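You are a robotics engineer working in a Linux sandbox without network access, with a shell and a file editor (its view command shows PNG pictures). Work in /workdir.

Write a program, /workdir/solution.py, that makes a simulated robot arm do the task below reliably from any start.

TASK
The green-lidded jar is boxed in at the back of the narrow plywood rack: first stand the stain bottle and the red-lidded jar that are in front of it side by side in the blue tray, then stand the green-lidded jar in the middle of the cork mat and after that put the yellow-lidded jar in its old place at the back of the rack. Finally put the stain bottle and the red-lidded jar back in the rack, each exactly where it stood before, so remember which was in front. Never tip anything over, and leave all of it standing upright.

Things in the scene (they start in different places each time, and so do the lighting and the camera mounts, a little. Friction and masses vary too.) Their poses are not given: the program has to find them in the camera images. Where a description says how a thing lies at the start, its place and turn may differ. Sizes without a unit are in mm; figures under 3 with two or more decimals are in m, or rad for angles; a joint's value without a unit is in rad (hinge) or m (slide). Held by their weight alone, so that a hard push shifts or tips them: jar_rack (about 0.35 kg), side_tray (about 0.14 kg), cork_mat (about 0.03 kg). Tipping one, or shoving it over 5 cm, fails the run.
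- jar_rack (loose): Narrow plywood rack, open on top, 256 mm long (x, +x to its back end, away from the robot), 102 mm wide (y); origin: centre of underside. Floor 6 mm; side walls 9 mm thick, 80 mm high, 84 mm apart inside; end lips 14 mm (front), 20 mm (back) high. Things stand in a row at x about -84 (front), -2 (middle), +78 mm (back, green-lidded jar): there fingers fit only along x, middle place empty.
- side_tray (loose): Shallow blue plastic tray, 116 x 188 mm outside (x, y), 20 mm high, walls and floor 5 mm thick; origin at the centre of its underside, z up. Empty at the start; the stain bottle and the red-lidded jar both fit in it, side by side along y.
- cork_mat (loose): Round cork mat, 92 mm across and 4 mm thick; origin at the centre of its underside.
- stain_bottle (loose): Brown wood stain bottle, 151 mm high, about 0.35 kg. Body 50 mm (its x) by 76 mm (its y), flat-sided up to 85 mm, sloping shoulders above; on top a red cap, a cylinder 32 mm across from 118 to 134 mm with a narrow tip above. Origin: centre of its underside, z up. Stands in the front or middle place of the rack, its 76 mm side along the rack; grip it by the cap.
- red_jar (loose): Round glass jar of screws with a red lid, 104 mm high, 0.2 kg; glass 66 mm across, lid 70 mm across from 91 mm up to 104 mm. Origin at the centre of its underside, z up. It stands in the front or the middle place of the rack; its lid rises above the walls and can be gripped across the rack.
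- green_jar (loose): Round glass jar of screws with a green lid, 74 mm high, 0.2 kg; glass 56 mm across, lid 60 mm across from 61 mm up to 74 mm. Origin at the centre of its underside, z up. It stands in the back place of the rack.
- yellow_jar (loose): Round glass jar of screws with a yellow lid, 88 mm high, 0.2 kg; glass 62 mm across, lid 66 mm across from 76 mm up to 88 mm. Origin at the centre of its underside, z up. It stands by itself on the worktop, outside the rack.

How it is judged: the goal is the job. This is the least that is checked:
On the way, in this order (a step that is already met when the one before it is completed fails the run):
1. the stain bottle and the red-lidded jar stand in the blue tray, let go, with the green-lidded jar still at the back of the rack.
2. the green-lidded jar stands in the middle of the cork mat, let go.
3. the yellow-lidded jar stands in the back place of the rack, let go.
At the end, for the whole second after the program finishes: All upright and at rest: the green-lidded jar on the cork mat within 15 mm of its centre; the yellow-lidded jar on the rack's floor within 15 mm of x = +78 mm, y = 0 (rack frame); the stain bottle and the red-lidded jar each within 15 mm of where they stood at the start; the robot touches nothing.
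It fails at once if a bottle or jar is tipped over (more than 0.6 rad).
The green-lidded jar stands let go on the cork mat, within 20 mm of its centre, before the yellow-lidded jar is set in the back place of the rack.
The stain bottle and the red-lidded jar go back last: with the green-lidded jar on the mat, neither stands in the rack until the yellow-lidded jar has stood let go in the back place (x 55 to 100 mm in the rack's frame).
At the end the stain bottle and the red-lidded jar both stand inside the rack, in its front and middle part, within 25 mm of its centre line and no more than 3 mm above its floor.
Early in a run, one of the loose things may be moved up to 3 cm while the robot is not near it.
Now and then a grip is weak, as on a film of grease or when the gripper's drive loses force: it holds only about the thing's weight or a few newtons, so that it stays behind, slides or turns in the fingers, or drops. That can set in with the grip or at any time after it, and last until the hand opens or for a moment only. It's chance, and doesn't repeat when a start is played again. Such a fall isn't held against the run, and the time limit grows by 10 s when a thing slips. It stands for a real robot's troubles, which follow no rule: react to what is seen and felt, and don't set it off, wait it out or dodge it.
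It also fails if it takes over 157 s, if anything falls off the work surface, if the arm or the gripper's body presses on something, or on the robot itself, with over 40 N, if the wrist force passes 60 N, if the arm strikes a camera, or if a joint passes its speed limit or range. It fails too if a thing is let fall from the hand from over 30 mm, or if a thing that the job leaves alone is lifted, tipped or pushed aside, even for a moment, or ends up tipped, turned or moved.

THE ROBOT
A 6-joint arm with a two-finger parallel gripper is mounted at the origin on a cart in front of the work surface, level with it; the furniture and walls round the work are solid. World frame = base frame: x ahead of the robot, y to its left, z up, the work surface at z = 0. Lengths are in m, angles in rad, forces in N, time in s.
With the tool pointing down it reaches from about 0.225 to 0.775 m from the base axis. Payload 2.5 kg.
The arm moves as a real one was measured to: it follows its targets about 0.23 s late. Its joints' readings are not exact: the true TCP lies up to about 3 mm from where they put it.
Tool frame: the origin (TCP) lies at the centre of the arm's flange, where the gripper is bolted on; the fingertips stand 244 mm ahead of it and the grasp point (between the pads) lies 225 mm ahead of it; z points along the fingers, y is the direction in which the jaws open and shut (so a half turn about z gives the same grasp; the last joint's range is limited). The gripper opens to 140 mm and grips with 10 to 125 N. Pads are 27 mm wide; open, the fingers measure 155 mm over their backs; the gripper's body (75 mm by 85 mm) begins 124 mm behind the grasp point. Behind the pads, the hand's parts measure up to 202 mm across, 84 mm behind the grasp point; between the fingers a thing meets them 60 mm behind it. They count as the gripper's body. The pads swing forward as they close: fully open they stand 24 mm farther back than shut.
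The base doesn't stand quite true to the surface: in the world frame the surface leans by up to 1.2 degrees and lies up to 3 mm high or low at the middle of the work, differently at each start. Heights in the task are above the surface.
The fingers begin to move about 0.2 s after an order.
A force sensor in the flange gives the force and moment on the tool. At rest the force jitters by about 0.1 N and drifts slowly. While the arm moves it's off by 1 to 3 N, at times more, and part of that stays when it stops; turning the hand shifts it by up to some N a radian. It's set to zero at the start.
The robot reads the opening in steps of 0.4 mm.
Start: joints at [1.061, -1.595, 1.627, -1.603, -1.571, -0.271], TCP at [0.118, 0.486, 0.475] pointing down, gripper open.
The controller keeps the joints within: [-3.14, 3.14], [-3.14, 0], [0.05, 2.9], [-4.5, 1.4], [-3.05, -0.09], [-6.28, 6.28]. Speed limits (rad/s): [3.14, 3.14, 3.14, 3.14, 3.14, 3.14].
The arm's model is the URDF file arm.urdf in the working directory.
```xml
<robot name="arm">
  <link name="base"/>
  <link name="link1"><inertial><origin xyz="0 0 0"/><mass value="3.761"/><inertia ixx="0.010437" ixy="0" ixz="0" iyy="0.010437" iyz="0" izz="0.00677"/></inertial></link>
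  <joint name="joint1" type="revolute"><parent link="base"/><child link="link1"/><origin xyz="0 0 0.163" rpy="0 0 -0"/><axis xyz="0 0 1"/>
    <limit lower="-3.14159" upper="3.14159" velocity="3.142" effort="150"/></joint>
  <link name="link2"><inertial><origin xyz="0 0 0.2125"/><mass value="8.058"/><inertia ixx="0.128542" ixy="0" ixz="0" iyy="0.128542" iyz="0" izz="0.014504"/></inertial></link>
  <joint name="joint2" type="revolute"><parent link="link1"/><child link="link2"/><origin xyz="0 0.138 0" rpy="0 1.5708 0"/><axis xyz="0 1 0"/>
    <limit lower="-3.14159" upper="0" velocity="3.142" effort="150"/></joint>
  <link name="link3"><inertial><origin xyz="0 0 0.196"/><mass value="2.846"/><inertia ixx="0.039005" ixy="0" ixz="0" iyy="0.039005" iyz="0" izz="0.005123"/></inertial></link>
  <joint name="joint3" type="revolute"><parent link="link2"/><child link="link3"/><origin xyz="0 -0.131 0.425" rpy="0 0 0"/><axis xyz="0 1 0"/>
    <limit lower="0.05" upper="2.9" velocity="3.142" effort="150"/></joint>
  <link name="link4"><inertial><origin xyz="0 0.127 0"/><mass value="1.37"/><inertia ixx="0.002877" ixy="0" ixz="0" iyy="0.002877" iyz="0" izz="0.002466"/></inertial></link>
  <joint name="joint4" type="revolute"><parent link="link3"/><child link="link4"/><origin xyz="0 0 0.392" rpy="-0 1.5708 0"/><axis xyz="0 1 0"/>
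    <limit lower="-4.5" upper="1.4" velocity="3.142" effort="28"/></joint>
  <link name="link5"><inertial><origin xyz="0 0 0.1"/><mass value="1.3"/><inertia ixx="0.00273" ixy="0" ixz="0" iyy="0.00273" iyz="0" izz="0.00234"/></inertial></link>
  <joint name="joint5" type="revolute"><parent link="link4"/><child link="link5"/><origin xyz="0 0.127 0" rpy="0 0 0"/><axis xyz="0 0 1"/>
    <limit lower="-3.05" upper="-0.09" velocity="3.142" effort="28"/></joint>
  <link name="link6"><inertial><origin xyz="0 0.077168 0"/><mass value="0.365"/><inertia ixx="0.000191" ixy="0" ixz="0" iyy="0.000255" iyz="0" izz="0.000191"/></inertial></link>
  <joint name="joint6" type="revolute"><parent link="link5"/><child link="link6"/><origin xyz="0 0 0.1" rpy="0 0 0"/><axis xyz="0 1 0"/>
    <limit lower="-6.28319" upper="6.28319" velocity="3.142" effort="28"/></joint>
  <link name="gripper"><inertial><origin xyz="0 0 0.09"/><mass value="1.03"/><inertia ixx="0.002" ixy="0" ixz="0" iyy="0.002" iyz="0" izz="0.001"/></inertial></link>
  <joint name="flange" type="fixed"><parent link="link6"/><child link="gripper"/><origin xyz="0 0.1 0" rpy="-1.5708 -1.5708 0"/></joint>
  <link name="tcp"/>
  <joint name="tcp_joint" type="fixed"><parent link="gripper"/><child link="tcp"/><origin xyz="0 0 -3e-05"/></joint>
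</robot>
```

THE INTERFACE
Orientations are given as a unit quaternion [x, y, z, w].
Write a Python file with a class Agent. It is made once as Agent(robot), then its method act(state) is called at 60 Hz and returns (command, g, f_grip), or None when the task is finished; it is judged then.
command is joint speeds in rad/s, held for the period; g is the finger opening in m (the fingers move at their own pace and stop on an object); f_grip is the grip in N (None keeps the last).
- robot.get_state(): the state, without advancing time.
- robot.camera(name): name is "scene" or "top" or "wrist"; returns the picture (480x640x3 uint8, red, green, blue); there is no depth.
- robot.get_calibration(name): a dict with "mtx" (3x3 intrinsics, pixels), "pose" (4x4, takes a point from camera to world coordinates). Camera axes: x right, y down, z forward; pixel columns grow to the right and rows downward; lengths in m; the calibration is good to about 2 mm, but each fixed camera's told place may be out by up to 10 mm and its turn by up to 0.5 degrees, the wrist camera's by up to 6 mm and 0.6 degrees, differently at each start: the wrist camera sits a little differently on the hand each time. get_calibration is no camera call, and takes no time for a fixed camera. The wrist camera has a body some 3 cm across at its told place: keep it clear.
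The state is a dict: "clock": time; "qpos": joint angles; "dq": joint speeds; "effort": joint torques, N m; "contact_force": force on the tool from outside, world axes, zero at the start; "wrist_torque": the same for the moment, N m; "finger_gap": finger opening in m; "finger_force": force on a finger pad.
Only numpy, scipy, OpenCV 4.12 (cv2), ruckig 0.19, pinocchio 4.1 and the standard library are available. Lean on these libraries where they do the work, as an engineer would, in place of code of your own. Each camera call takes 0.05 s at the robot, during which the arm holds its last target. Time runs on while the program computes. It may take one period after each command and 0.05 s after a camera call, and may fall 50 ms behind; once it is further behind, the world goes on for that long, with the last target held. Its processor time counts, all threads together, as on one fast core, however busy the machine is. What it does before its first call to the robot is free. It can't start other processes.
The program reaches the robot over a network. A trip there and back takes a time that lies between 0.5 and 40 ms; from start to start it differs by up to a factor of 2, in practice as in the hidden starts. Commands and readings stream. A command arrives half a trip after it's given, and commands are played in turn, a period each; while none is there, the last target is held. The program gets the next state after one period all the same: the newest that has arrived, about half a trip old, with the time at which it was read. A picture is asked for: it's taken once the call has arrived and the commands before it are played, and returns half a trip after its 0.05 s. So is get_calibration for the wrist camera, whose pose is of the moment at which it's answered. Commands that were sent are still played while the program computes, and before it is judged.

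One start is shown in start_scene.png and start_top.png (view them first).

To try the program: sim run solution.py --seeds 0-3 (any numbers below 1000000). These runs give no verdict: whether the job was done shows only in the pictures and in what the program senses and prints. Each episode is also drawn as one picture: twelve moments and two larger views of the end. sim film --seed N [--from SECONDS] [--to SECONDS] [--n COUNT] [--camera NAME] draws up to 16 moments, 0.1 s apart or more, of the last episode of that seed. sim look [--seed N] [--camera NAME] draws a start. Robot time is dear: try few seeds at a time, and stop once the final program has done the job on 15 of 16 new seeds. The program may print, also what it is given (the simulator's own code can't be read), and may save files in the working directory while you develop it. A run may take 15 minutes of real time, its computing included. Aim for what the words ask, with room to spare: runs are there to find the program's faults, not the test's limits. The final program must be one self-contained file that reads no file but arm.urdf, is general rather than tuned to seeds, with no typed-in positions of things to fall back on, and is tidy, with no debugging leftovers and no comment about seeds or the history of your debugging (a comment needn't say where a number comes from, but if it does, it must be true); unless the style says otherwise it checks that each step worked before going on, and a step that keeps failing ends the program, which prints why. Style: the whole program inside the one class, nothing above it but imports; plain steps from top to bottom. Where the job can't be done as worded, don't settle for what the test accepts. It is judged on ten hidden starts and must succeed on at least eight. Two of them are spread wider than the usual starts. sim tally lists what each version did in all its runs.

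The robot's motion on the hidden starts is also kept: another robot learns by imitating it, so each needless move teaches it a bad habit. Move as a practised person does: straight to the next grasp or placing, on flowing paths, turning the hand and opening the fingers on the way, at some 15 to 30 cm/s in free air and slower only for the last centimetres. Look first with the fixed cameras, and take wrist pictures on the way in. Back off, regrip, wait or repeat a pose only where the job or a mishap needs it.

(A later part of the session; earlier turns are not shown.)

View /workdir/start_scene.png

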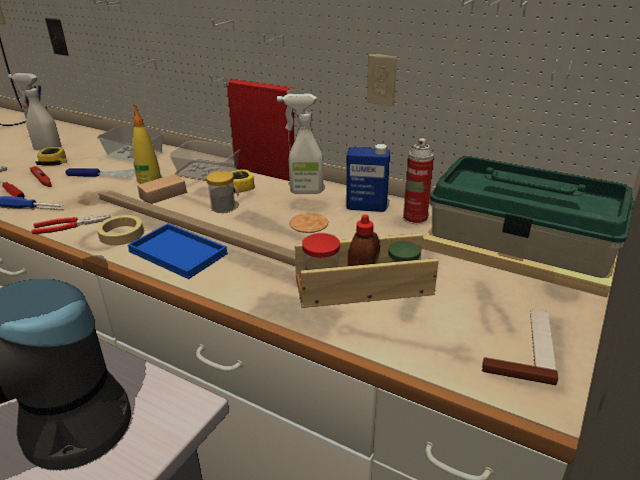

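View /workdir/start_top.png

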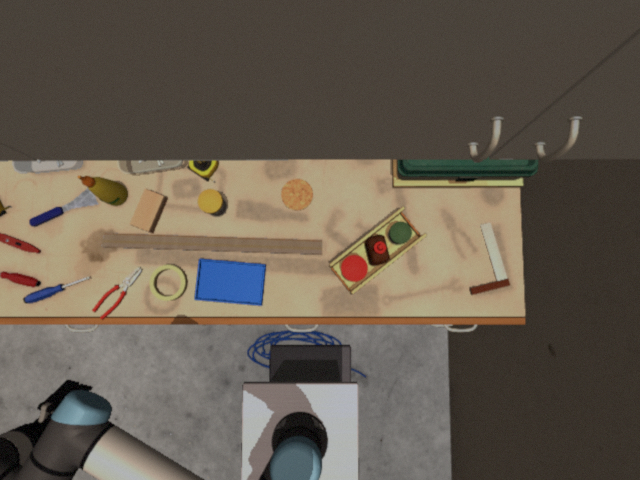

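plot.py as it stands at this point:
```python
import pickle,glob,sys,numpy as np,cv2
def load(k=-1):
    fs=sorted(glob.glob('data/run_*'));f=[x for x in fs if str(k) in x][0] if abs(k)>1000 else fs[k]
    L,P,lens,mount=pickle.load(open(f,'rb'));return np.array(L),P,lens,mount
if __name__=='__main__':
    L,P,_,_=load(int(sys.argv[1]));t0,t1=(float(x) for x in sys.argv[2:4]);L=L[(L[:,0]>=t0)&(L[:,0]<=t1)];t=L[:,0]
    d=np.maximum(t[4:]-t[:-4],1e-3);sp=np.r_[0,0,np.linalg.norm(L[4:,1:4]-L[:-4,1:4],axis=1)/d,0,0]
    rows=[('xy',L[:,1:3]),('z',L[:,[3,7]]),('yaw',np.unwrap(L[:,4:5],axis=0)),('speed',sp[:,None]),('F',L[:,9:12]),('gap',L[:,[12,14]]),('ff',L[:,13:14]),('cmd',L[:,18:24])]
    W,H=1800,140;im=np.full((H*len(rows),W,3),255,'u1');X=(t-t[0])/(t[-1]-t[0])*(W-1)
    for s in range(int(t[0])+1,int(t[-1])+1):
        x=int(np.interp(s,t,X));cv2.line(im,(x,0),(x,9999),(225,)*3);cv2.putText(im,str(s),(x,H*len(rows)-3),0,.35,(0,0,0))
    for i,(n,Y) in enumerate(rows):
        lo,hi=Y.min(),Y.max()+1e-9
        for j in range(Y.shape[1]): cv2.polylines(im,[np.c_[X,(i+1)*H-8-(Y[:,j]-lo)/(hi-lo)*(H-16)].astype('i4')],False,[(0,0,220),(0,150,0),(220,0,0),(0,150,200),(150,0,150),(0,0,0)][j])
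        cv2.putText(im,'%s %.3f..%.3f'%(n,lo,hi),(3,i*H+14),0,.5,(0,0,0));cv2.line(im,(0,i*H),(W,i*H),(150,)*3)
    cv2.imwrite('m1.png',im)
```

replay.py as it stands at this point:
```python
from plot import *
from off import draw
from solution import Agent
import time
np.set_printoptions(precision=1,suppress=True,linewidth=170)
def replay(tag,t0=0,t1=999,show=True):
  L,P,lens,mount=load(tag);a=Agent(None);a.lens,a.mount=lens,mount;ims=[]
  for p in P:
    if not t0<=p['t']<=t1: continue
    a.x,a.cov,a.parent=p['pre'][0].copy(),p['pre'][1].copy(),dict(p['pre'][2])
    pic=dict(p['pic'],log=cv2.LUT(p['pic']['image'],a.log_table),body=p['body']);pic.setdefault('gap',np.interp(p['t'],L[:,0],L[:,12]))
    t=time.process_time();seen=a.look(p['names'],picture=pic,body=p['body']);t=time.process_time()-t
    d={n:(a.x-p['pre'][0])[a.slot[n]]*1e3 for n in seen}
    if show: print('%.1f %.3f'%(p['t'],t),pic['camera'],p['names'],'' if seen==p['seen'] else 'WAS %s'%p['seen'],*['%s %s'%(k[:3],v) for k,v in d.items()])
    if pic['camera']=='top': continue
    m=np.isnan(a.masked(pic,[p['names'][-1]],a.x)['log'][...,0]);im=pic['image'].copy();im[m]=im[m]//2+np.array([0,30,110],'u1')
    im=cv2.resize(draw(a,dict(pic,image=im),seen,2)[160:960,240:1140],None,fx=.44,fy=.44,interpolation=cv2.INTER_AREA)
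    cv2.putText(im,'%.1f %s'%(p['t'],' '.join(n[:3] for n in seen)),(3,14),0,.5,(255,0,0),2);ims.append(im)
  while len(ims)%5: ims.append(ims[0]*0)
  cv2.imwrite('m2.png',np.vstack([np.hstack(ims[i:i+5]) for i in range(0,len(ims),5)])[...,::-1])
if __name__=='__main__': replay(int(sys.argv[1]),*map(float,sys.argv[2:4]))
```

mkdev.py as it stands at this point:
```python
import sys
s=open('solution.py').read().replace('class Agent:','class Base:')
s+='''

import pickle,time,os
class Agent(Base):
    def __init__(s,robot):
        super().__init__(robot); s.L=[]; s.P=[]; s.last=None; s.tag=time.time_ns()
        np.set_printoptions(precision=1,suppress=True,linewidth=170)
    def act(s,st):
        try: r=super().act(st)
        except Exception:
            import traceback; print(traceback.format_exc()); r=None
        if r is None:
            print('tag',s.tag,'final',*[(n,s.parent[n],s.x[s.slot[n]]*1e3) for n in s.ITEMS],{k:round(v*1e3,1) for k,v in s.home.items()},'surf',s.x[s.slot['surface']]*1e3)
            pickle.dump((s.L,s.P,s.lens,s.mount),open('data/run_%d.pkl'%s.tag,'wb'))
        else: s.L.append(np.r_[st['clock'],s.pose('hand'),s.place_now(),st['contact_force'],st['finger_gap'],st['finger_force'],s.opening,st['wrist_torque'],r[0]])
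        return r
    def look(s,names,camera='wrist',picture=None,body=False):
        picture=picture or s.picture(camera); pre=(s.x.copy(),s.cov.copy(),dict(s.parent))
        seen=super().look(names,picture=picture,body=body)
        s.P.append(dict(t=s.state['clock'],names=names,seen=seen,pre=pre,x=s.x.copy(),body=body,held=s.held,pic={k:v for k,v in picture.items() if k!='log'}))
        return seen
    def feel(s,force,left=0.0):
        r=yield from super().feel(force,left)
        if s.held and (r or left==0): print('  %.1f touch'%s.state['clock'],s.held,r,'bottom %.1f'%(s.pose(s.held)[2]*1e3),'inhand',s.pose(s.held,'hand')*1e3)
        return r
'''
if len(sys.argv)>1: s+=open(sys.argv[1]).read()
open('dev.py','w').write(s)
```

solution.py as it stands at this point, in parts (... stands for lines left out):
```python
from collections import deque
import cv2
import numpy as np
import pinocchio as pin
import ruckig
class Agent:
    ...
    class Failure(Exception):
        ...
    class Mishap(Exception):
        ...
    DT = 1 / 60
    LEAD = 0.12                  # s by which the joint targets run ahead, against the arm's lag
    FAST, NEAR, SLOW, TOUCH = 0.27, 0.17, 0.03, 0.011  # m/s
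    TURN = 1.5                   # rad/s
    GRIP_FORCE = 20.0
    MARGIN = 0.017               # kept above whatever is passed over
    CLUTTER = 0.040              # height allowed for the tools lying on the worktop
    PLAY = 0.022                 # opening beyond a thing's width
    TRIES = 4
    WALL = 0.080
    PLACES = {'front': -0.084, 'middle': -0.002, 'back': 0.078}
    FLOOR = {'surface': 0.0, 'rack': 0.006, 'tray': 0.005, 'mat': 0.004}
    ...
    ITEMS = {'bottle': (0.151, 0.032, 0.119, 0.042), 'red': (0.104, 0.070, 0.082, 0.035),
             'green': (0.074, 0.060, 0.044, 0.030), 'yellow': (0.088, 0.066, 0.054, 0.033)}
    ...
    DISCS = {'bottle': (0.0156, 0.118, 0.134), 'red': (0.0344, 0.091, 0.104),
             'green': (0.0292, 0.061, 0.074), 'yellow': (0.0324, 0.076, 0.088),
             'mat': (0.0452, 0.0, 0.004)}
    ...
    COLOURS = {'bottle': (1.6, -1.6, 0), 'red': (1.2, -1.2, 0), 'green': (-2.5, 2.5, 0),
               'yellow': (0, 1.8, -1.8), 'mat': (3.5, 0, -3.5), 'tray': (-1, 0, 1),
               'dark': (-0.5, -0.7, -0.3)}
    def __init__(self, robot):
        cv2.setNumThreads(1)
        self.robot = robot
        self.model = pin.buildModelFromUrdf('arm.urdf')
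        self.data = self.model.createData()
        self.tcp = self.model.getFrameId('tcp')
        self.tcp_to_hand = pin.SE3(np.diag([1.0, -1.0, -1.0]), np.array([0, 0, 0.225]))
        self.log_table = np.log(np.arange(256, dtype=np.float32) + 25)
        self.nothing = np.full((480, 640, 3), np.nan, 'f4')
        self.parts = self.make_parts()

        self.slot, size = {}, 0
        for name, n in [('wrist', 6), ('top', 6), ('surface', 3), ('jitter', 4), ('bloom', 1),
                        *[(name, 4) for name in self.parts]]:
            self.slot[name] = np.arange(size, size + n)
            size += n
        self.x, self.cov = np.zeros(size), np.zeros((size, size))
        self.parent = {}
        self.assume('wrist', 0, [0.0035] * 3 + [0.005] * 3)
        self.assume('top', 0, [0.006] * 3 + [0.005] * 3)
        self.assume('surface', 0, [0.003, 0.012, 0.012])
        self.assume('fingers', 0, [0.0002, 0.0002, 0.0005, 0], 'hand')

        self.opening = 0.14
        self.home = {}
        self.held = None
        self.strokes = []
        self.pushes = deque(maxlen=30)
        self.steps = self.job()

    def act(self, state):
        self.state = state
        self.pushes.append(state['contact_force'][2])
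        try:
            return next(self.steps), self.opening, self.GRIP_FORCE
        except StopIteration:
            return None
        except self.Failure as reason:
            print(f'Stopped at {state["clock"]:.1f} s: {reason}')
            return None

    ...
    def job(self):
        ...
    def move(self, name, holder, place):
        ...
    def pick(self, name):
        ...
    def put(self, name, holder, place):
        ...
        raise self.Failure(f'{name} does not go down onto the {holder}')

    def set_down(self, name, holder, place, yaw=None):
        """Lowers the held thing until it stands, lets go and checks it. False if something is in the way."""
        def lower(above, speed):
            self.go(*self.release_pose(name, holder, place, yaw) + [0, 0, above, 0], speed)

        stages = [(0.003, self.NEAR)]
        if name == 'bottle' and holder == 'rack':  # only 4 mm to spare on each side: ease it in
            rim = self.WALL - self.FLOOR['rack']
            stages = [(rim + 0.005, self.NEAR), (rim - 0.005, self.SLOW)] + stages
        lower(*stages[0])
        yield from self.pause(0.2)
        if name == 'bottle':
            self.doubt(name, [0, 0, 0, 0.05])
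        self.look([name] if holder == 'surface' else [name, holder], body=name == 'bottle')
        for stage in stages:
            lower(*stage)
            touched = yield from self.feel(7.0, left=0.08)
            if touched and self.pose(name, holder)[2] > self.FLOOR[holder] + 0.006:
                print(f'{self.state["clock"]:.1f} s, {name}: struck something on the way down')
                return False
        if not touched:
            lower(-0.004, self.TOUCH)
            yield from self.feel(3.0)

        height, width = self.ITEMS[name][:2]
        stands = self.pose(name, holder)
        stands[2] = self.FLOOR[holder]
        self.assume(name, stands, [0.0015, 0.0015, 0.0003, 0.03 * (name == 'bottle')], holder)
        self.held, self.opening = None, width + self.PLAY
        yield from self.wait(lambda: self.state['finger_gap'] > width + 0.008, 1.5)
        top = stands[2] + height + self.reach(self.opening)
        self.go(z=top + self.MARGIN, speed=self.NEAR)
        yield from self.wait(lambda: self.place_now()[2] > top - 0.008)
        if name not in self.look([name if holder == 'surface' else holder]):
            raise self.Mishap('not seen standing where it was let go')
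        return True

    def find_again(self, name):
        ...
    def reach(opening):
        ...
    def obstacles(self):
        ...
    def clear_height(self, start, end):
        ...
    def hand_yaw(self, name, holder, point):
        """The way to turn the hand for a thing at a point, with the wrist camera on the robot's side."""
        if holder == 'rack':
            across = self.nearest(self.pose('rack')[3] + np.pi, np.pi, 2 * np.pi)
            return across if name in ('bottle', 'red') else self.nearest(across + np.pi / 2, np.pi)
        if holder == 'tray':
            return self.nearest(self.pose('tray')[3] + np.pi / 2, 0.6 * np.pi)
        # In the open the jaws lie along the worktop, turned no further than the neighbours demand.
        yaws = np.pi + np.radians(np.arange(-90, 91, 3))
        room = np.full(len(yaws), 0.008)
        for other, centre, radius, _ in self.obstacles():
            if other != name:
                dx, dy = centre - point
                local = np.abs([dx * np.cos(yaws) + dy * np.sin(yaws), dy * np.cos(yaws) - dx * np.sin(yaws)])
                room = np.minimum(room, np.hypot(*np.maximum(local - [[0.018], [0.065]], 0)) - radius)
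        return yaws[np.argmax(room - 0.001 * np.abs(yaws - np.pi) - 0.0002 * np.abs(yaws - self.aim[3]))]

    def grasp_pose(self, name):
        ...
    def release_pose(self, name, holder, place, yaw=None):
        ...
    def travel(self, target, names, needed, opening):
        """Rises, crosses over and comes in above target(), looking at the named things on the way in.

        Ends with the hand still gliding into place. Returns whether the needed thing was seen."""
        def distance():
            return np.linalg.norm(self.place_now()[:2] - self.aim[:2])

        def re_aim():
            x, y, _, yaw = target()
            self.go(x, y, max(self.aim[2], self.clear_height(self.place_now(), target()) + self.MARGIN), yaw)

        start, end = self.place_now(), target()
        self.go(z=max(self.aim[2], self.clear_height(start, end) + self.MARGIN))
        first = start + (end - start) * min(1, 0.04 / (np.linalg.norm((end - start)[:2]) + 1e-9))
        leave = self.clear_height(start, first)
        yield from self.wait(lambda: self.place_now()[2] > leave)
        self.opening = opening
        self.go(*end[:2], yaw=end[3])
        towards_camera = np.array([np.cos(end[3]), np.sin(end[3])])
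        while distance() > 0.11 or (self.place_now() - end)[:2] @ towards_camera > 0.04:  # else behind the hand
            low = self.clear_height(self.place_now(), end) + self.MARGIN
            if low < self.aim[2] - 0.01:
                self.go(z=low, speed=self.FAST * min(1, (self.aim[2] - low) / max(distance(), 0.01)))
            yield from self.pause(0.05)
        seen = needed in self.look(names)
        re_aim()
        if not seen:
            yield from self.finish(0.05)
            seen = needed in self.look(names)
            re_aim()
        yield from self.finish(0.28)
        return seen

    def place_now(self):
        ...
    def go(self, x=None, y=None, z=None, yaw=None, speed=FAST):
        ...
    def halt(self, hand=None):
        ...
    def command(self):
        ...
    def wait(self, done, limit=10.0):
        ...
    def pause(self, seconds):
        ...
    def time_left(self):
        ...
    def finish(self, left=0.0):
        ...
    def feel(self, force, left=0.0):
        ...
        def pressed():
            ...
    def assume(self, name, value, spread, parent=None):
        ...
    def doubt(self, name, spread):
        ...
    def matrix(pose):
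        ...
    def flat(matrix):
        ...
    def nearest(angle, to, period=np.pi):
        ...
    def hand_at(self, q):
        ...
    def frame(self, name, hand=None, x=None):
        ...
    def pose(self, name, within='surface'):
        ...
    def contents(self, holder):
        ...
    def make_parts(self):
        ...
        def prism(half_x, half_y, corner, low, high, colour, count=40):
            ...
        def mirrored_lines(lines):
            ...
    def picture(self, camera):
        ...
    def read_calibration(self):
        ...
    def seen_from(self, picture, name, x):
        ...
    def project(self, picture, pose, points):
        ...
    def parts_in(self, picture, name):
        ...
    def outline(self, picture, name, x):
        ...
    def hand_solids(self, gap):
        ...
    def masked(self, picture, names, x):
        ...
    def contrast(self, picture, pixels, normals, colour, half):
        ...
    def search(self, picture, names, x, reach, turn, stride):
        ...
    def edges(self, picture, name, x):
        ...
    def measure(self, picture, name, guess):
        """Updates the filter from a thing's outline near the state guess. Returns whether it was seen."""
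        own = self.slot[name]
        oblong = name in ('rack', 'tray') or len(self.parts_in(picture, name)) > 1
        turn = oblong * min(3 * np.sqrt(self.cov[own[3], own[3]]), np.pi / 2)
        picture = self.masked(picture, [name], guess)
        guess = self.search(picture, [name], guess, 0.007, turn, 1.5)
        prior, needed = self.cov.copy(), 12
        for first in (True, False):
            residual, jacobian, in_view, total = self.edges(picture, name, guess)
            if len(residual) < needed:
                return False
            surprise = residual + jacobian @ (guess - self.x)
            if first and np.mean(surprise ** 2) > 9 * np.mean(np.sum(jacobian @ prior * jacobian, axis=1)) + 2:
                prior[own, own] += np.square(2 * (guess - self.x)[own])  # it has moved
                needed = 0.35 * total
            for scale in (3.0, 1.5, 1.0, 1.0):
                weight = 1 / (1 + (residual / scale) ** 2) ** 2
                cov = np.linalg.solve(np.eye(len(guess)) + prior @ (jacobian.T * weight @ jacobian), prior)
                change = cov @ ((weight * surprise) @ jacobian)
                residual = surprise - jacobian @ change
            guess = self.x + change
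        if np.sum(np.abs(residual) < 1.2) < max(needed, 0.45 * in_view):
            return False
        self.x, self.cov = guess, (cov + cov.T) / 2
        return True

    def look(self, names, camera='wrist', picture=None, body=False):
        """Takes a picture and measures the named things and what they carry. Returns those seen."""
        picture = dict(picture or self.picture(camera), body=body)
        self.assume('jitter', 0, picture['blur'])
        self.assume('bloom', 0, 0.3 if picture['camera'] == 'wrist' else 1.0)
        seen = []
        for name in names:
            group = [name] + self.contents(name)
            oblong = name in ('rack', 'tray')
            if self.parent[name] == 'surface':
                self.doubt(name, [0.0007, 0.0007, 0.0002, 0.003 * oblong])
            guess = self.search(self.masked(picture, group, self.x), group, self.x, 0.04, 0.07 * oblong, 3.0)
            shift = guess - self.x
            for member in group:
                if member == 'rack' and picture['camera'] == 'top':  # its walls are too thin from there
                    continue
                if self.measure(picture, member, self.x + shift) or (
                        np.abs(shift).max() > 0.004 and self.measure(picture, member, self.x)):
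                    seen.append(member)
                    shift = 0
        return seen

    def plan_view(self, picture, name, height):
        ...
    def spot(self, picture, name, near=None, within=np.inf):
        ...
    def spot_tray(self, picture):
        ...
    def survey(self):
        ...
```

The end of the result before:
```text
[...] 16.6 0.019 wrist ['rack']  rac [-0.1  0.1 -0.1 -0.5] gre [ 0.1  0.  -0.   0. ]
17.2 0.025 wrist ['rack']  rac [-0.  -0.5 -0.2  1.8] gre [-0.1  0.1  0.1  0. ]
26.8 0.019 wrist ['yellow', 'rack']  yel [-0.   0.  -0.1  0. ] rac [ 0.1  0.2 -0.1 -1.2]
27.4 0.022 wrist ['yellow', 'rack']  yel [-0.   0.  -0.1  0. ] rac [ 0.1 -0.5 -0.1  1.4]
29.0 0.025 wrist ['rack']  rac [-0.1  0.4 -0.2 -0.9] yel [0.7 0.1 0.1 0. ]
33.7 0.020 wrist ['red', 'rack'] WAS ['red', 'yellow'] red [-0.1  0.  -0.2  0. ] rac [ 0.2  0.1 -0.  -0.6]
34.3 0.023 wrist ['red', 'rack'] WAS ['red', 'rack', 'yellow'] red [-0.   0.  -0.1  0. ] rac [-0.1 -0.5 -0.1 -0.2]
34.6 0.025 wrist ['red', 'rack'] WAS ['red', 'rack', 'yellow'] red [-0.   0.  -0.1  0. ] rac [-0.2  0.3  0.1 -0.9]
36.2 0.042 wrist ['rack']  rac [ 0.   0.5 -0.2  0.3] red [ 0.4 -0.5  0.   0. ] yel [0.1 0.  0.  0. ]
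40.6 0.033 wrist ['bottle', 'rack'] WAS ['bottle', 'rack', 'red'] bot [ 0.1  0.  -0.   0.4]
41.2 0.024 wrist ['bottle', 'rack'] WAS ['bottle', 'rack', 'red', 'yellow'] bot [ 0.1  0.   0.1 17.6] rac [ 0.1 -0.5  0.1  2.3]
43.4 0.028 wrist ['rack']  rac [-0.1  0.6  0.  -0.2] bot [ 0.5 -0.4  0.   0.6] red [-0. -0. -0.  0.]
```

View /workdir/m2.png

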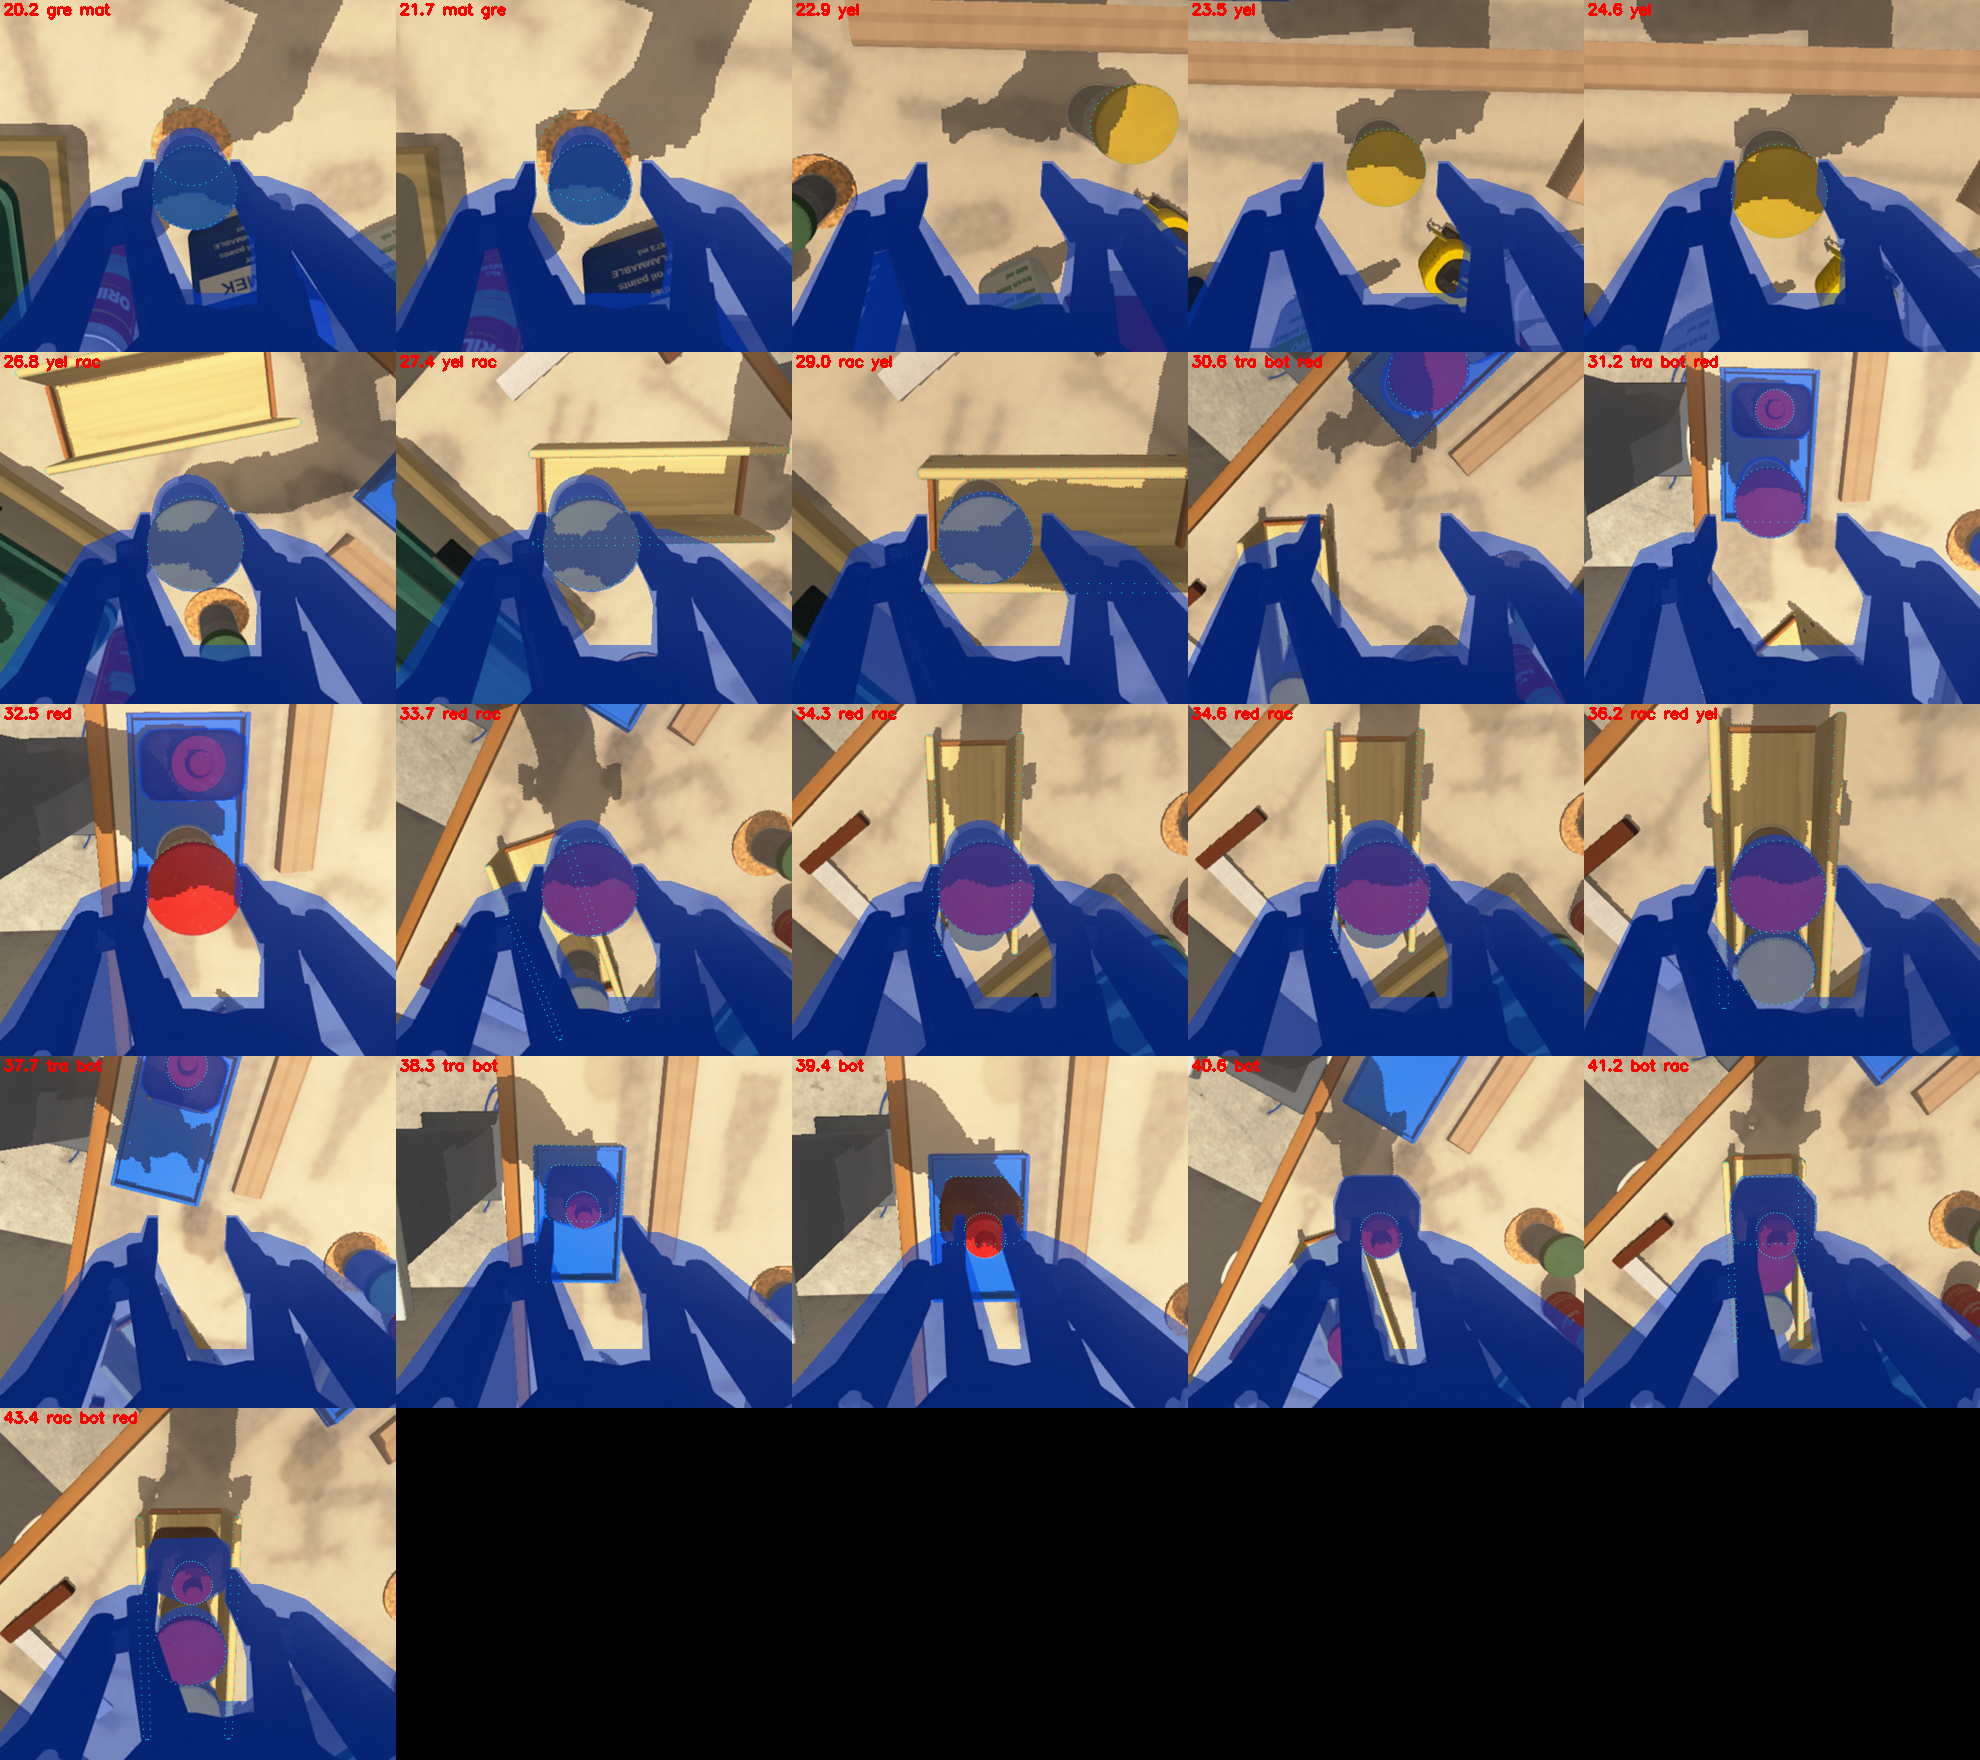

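```bash
cd /workdir; python - <<'E'
s=open('solution.py').read()
def rep(a,b):
    global s
    assert s.count(a)==1,(s.count(a),a)
    s=s.replace(a,b)
rep("""                prior[own, own] += np.square(2 * (guess - self.x)[own])  # it has moved
""","""                prior += np.diag(np.square(2 * (guess - self.x)))  # it has been moved
""")
rep("        room = np.full(len(yaws), 0.008)\n","        room = np.full(len(yaws), 0.007)\n        jaws = [[0.015], [(self.ITEMS[name][1] + self.PLAY) / 2 + 0.013]]\n")
rep("local - [[0.018], [0.065]]","local - jaws")
open('solution.py','w').write(s)
s=open('mkdev.py').read()
s=s.replace("        return seen\n","""        for n in s.parts:
            d=(s.x-pre[0])[s.slot[n]]
            if s.state['clock']>1 and (np.abs(d[:3]).max()>(.004 if s.state['clock']>5 else .016) or abs(d[3])>.08): print('  %.1f jump'%s.state['clock'],picture['camera'],n,d*1e3)
        return seen
""")
s=s.replace("""print('  %.1f touch'%s.state['clock'],s.held,r,'bottom %.1f'%(s.pose(s.held)[2]*1e3),'inhand',s.pose(s.held,'hand')*1e3)""","""s.T.append('%s%s%.1f'%(s.held[0],':' if r else '!NOTOUCH',s.pose(s.held)[2]*1e3))""")
s=s.replace("s.last=None","s.T=[]")
s=s.replace("""print('tag',s.tag,'final',*[(n,s.parent[n],s.x[s.slot[n]]*1e3) for n in s.ITEMS],{k:round(v*1e3,1) for k,v in s.home.items()},'surf',s.x[s.slot['surface']]*1e3)""",
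"""print('tag',s.tag%10**9,*['%s/%s%s'%(n,s.parent[n],s.x[s.slot[n]][:2]*1e3) for n in s.ITEMS],'home',*['%s %.1f'%(k[0],v*1e3) for k,v in s.home.items()],'| touch',*s.T)""")
s=s.replace("print('tag',s.tag%10**9,","print('tag',str(s.tag)[-9:],")
open('mkdev.py','w').write(s)
E
python mkdev.py; sim run dev.py --seeds 3-8 | grep -v drawn | sed 's/(forces.*limit)//'
```

```text
seed 3: ran (47.62 s, 0.12 s of it while the program computed)
  peaks : {'wrist_N': 14.73, 'joint_speed': 0.56}
  printed:
      4.3 jump top tray [-20.6   0.4  -0.   -0.1]
    tag 810526052 bottle/rack[-82.9  -0.7] red/rack[ 0.6 -1.1] green/mat[-0.   0.2] yellow/rack[78.7 -0.9] home b -82.3 r 0.4 g 77.9 | touch b:5.2 r:3.9 g:5.0 y:4.4 r:3.2 b:4.1
seed 4: ran (45.97 s, 0.11 s of it while the program computed)
  peaks : {'wrist_N': 14.67, 'joint_speed': 0.57}
  printed:
    tag 150142942 bottle/rack[-79.5  -0.2] red/rack[ 1.2 -0.5] green/mat[ 0.2 -0.1] yellow/rack[78.3  0.3] home b -79.0 r 0.5 g 77.6 | touch b:7.8 r:5.6 g:5.6 y:4.1 r:3.6 b:4.8
seed 5: ran (43.78 s, 0.2 s of it while the program computed)
  peaks : {'wrist_N': 13.24, 'joint_speed': 0.65}
  printed:
      4.0 jump top mat [ 19.  -13.5   0.    0. ]
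    tag 022220539 bottle/rack[-2.  -0.6] red/rack[-82.3  -0.2] green/mat[-0.1 -0.1] yellow/rack[78.  -0.2] home r -83.2 b -2.1 g 79.8 | touch r:5.5 b:4.8 g:3.9 y:4.5 b:4.5 r:5.1
seed 6: ran (47.99 s, 0.12 s of it while the program computed)
  peaks : {'wrist_N': 13.4, 'joint_speed': 0.54}
  printed:
      4.6 jump top tray [-17.9  -9.4   0.1   0.4]
    tag 941439654 bottle/rack[-3.8 -0.6] red/rack[-84.4  -0. ] green/mat[-0.2 -0.2] yellow/rack[79.1  0.2] home r -85.1 b -3.7 g 77.5 | touch r:4.8 b:5.4 g:4.6 y:4.5 b:4.3 r:4.6
seed 7: ran (41.89 s, 0.12 s of it while the program computed)
  peaks : {'wrist_N': 12.8, 'joint_speed': 0.58}
  printed:
      4.2 jump top yellow [22.8  8.1 -0.   0. ]
    tag 491882279 bottle/rack[-3.1 -0.4] red/rack[-80.8  -0.1] green/mat[0.3 0.2] yellow/rack[78.2  0.3] home r -81.7 b -3.3 g 77.8 | touch r:6.0 b:5.6 g:4.1 y:4.8 b:4.5 r:4.8
seed 8: ran (42.62 s, 0.11 s of it while the program computed)
  peaks : {'wrist_N': 12.84, 'joint_speed': 0.54}
  printed:
      4.3 jump top tray [16.6  4.4  0.   0. ]
      25.3 jump wrist yellow [ 0.   0.  -5.3  0. ]
    tag 394044356 bottle/rack[-3.  -0.4] red/rack[-82.4  -0.5] green/mat[0.1 0.3] yellow/rack[78.2 -0.6] home r -82.7 b -3.3 g 76.3 | touch r:5.6 b:5.5 g:4.7 y:5.5 b:5.3 r:5.0
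6 run
```

```bash
cd /workdir; cat > weak.py <<'E'
from plot import *
np.set_printoptions(precision=1,suppress=True,linewidth=170)
for f in sorted(glob.glob('data/run_*'))[int(sys.argv[1]):]:
    L,P,_,_=pickle.load(open(f,'rb'));L=np.array(L);g=L[:,14]<L[:,12]-.003
    on=(L[:,13]>.5)&g;e=np.flatnonzero(np.diff(on.astype(int)));out=[]
    for a,b in zip(e[::2],e[1::2]):
        if b-a>20: out.append('%.0f-%.0f ff%.0f Fxy%.0f'%(L[a,0],L[b,0],L[a+8:b-2,13].min(),np.abs(L[a+8:b-10,9:11]-np.median(L[a:b,9:11],0)).max()))
    print(f[-13:-4],*out,sep=' | ')
E
python weak.py 1; python replay.py 394044356 22 28; python plot.py 394044356 22 29
```

View /workdir/m1.png

```text
662779839 | 5-9 ff20 Fxy3 | 12-16 ff20 Fxy2 | 20-25 ff21 Fxy2 | 28-32 ff21 Fxy3 | 36-40 ff20 Fxy3 | 44-48 ff20 Fxy2
682383838 | 4-8 ff20 Fxy2 | 11-14 ff21 Fxy4 | 18-21 ff20 Fxy3 | 24-28 ff21 Fxy3 | 32-36 ff20 Fxy3 | 39-43 ff20 Fxy4
810526052 | 4-8 ff20 Fxy3 | 12-15 ff21 Fxy2 | 19-23 ff20 Fxy3 | 27-30 ff21 Fxy3 | 34-37 ff20 Fxy2 | 41-45 ff20 Fxy3
941439654 | 5-8 ff20 Fxy3 | 12-15 ff20 Fxy3 | 19-24 ff20 Fxy4 | 27-30 ff21 Fxy4 | 34-38 ff20 Fxy3 | 42-45 ff20 Fxy3
022220539 | 4-7 ff20 Fxy3 | 11-14 ff20 Fxy3 | 17-21 ff20 Fxy3 | 24-27 ff21 Fxy3 | 31-34 ff20 Fxy4 | 38-41 ff20 Fxy3
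150142942 | 5-8 ff20 Fxy3 | 11-14 ff21 Fxy3 | 18-22 ff20 Fxy2 | 24-29 ff21 Fxy3 | 33-36 ff20 Fxy3 | 39-43 ff20 Fxy3
491882279 | 4-7 ff20 Fxy2 | 10-13 ff20 Fxy2 | 17-20 ff20 Fxy3 | 22-26 ff13 Fxy4 | 29-33 ff20 Fxy3 | 36-39 ff20 Fxy2
394044356 | 4-7 ff21 Fxy4 | 10-13 ff20 Fxy3 | 17-21 ff20 Fxy4 | 24-27 ff14 Fxy4 | 30-34 ff20 Fxy5 | 37-40 ff20 Fxy5
22.6 0.010 wrist ['yellow']  yel [ 0.5 -0.  -0.4  0. ]
23.2 0.007 wrist ['yellow']  yel [-0.2 -0.3  0.2  0. ]
24.3 0.007 wrist ['yellow']  yel [ 0.4 -0.   0.3  0. ]
25.3 0.017 wrist ['yellow', 'rack']  yel [ 0.   0.  -5.3  0. ] rac [-0.   0.1 -0.2  0.8]
25.9 0.015 wrist ['yellow', 'rack']  yel [-0.   0.  -0.1  0. ] rac [-0.8 -0.4  0.1 -0.6]
27.4 0.027 wrist ['rack']  rac [ 0.6  0.6 -0.2 -0.3] yel [-0.1 -0.5  0.1  0. ]
```

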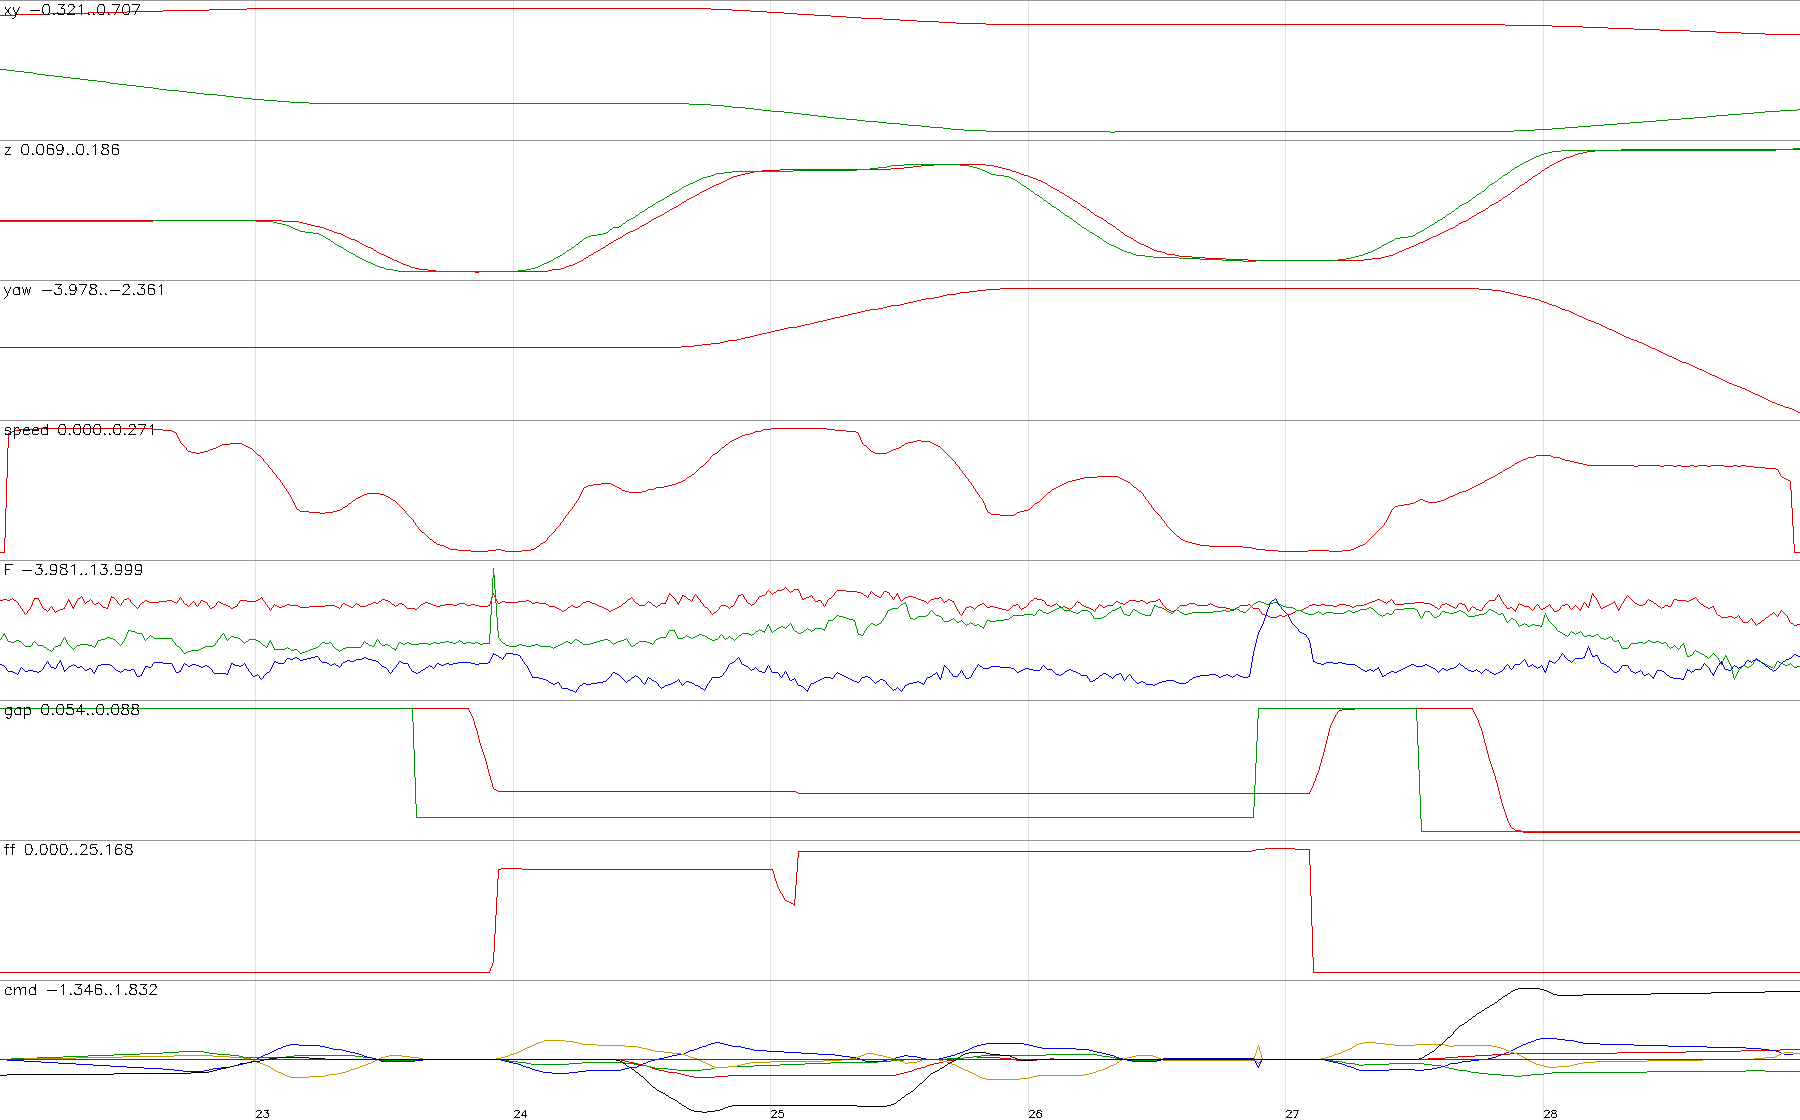

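```bash
cd /workdir; python - <<'E'
s=open('solution.py').read()
def rep(a,b):
    global s
    assert s.count(a)==1,(s.count(a),a)
    s=s.replace(a,b)
rep("stages = [(0.003, self.NEAR)]","stages = [(0.004, self.NEAR)]")
rep("lower(-0.004, self.TOUCH)","lower(-0.006, self.TOUCH)")
rep("self.FLOOR[holder] + 0.006:","self.FLOOR[holder] + 0.007:")
rep("""            yield from self.pause(0.05)
""","""            yield from self.pause(0.05)
            if self.held and self.clock() > watched + 0.2 and min(self.squeezes) < 0.8 * self.GRIP_FORCE:
                watched = self.clock()  # the grip has faltered, so the thing may hang lower now
                self.look([self.held])
                self.go(z=max(self.aim[2], self.clear_height(self.place_now(), end) + self.MARGIN))
""")
rep("        towards_camera = ","        watched = 0.0\n        towards_camera = ")
rep("        self.pushes = deque(maxlen=30)\n","        self.pushes, self.squeezes = deque(maxlen=30), deque(maxlen=15)\n")
rep("        self.pushes.append(state['contact_force'][2])\n","        self.pushes.append(state['contact_force'][2])\n        self.squeezes.append(state['finger_force'])\n")
s=s.replace("self.clock()","self.state['clock']")
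open('solution.py','w').write(s)
E
cat > inj.txt <<'E'
    PLAN=__PLAN__
    def command(s):
        if not hasattr(s,'n'): s.n={}; s.t0=None; s.until=-1; s.was=None; s.plan=list(s.PLAN)
        if s.held!=s.was:
            s.was=s.held; s.t0=s.state['clock']; s.src=s.place_now()
        if s.held and s.plan and s.plan[0][0]==s.held:
            _,kind,v=s.plan[0]
            hit={'t':s.state['clock']-s.t0>=v,'near':np.linalg.norm(s.to_go[:2])<v and np.linalg.norm((s.place_now()-s.src)[:2])>.1}[kind]
            if hit: print('  INJECT',s.plan.pop(0),'%.1f'%s.state['clock'],s.pose(s.held)*1e3); s.until=s.state['clock']+.3; s.w=s.ITEMS[s.held][1]
        return super().command()
    _act=act
    def act(s,st):
        r=s._act(st)
        if r is not None and st['clock']<getattr(s,'until',-1): r=(r[0],s.w+.003,r[2])
        return r
E
sed "s/__PLAN__/[('red','t',0),('bottle','t',0.05),('green','t',1.6),('yellow','t',0.9),('bottle','t',0.5),('red','near',0.004)]/" inj.txt > i.txt; python mkdev.py i.txt; sim run dev.py --seeds 5 | sed 's/(forces.*limit)//'
```

```text
seed 5: ran (30.52 s, 0.23 s of it while the program computed)
  peaks : {'wrist_N': 12.67, 'joint_speed': 0.65}
  printed:
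      3.9 jump top mat [ 18.9 -13.7   0.    0. ]
      INJECT ('red', 't', 0) 4.0 [ 422.2 -113.7    6.  -953.8]
    4.6 s, red: slipped out of the fingers
      5.7 jump wrist red [ 0.8 -1.1  5.3  0. ]
      INJECT ('bottle', 't', 0.05) 13.7 [  468.5  -179.2     4.9 -1398.4]
      14.2 jump wrist bottle [ -3.1   0.6 -55.1  -8.8]
    14.3 s, bottle: slipped out of the fingers
      INJECT ('green', 't', 1.6) 24.9 [  555.3   -94.9   104.8 -1127.6]
    25.5 s, green: slipped out of the fingers
    Stopped at 29.2 s: green is not to be seen standing upright
    tag 597783893 bottle/tray[  0.3 -43. ] red/tray[ 0.5 44. ] green/surface[456. 160.] yellow/surface[626.1 161.7] home r -82.5 b -2.0 g 80.0 | touch r:6.2 b:6.5
seed 5 drawn, picture: /workdir/pics/film_29_5.png
1 run
```

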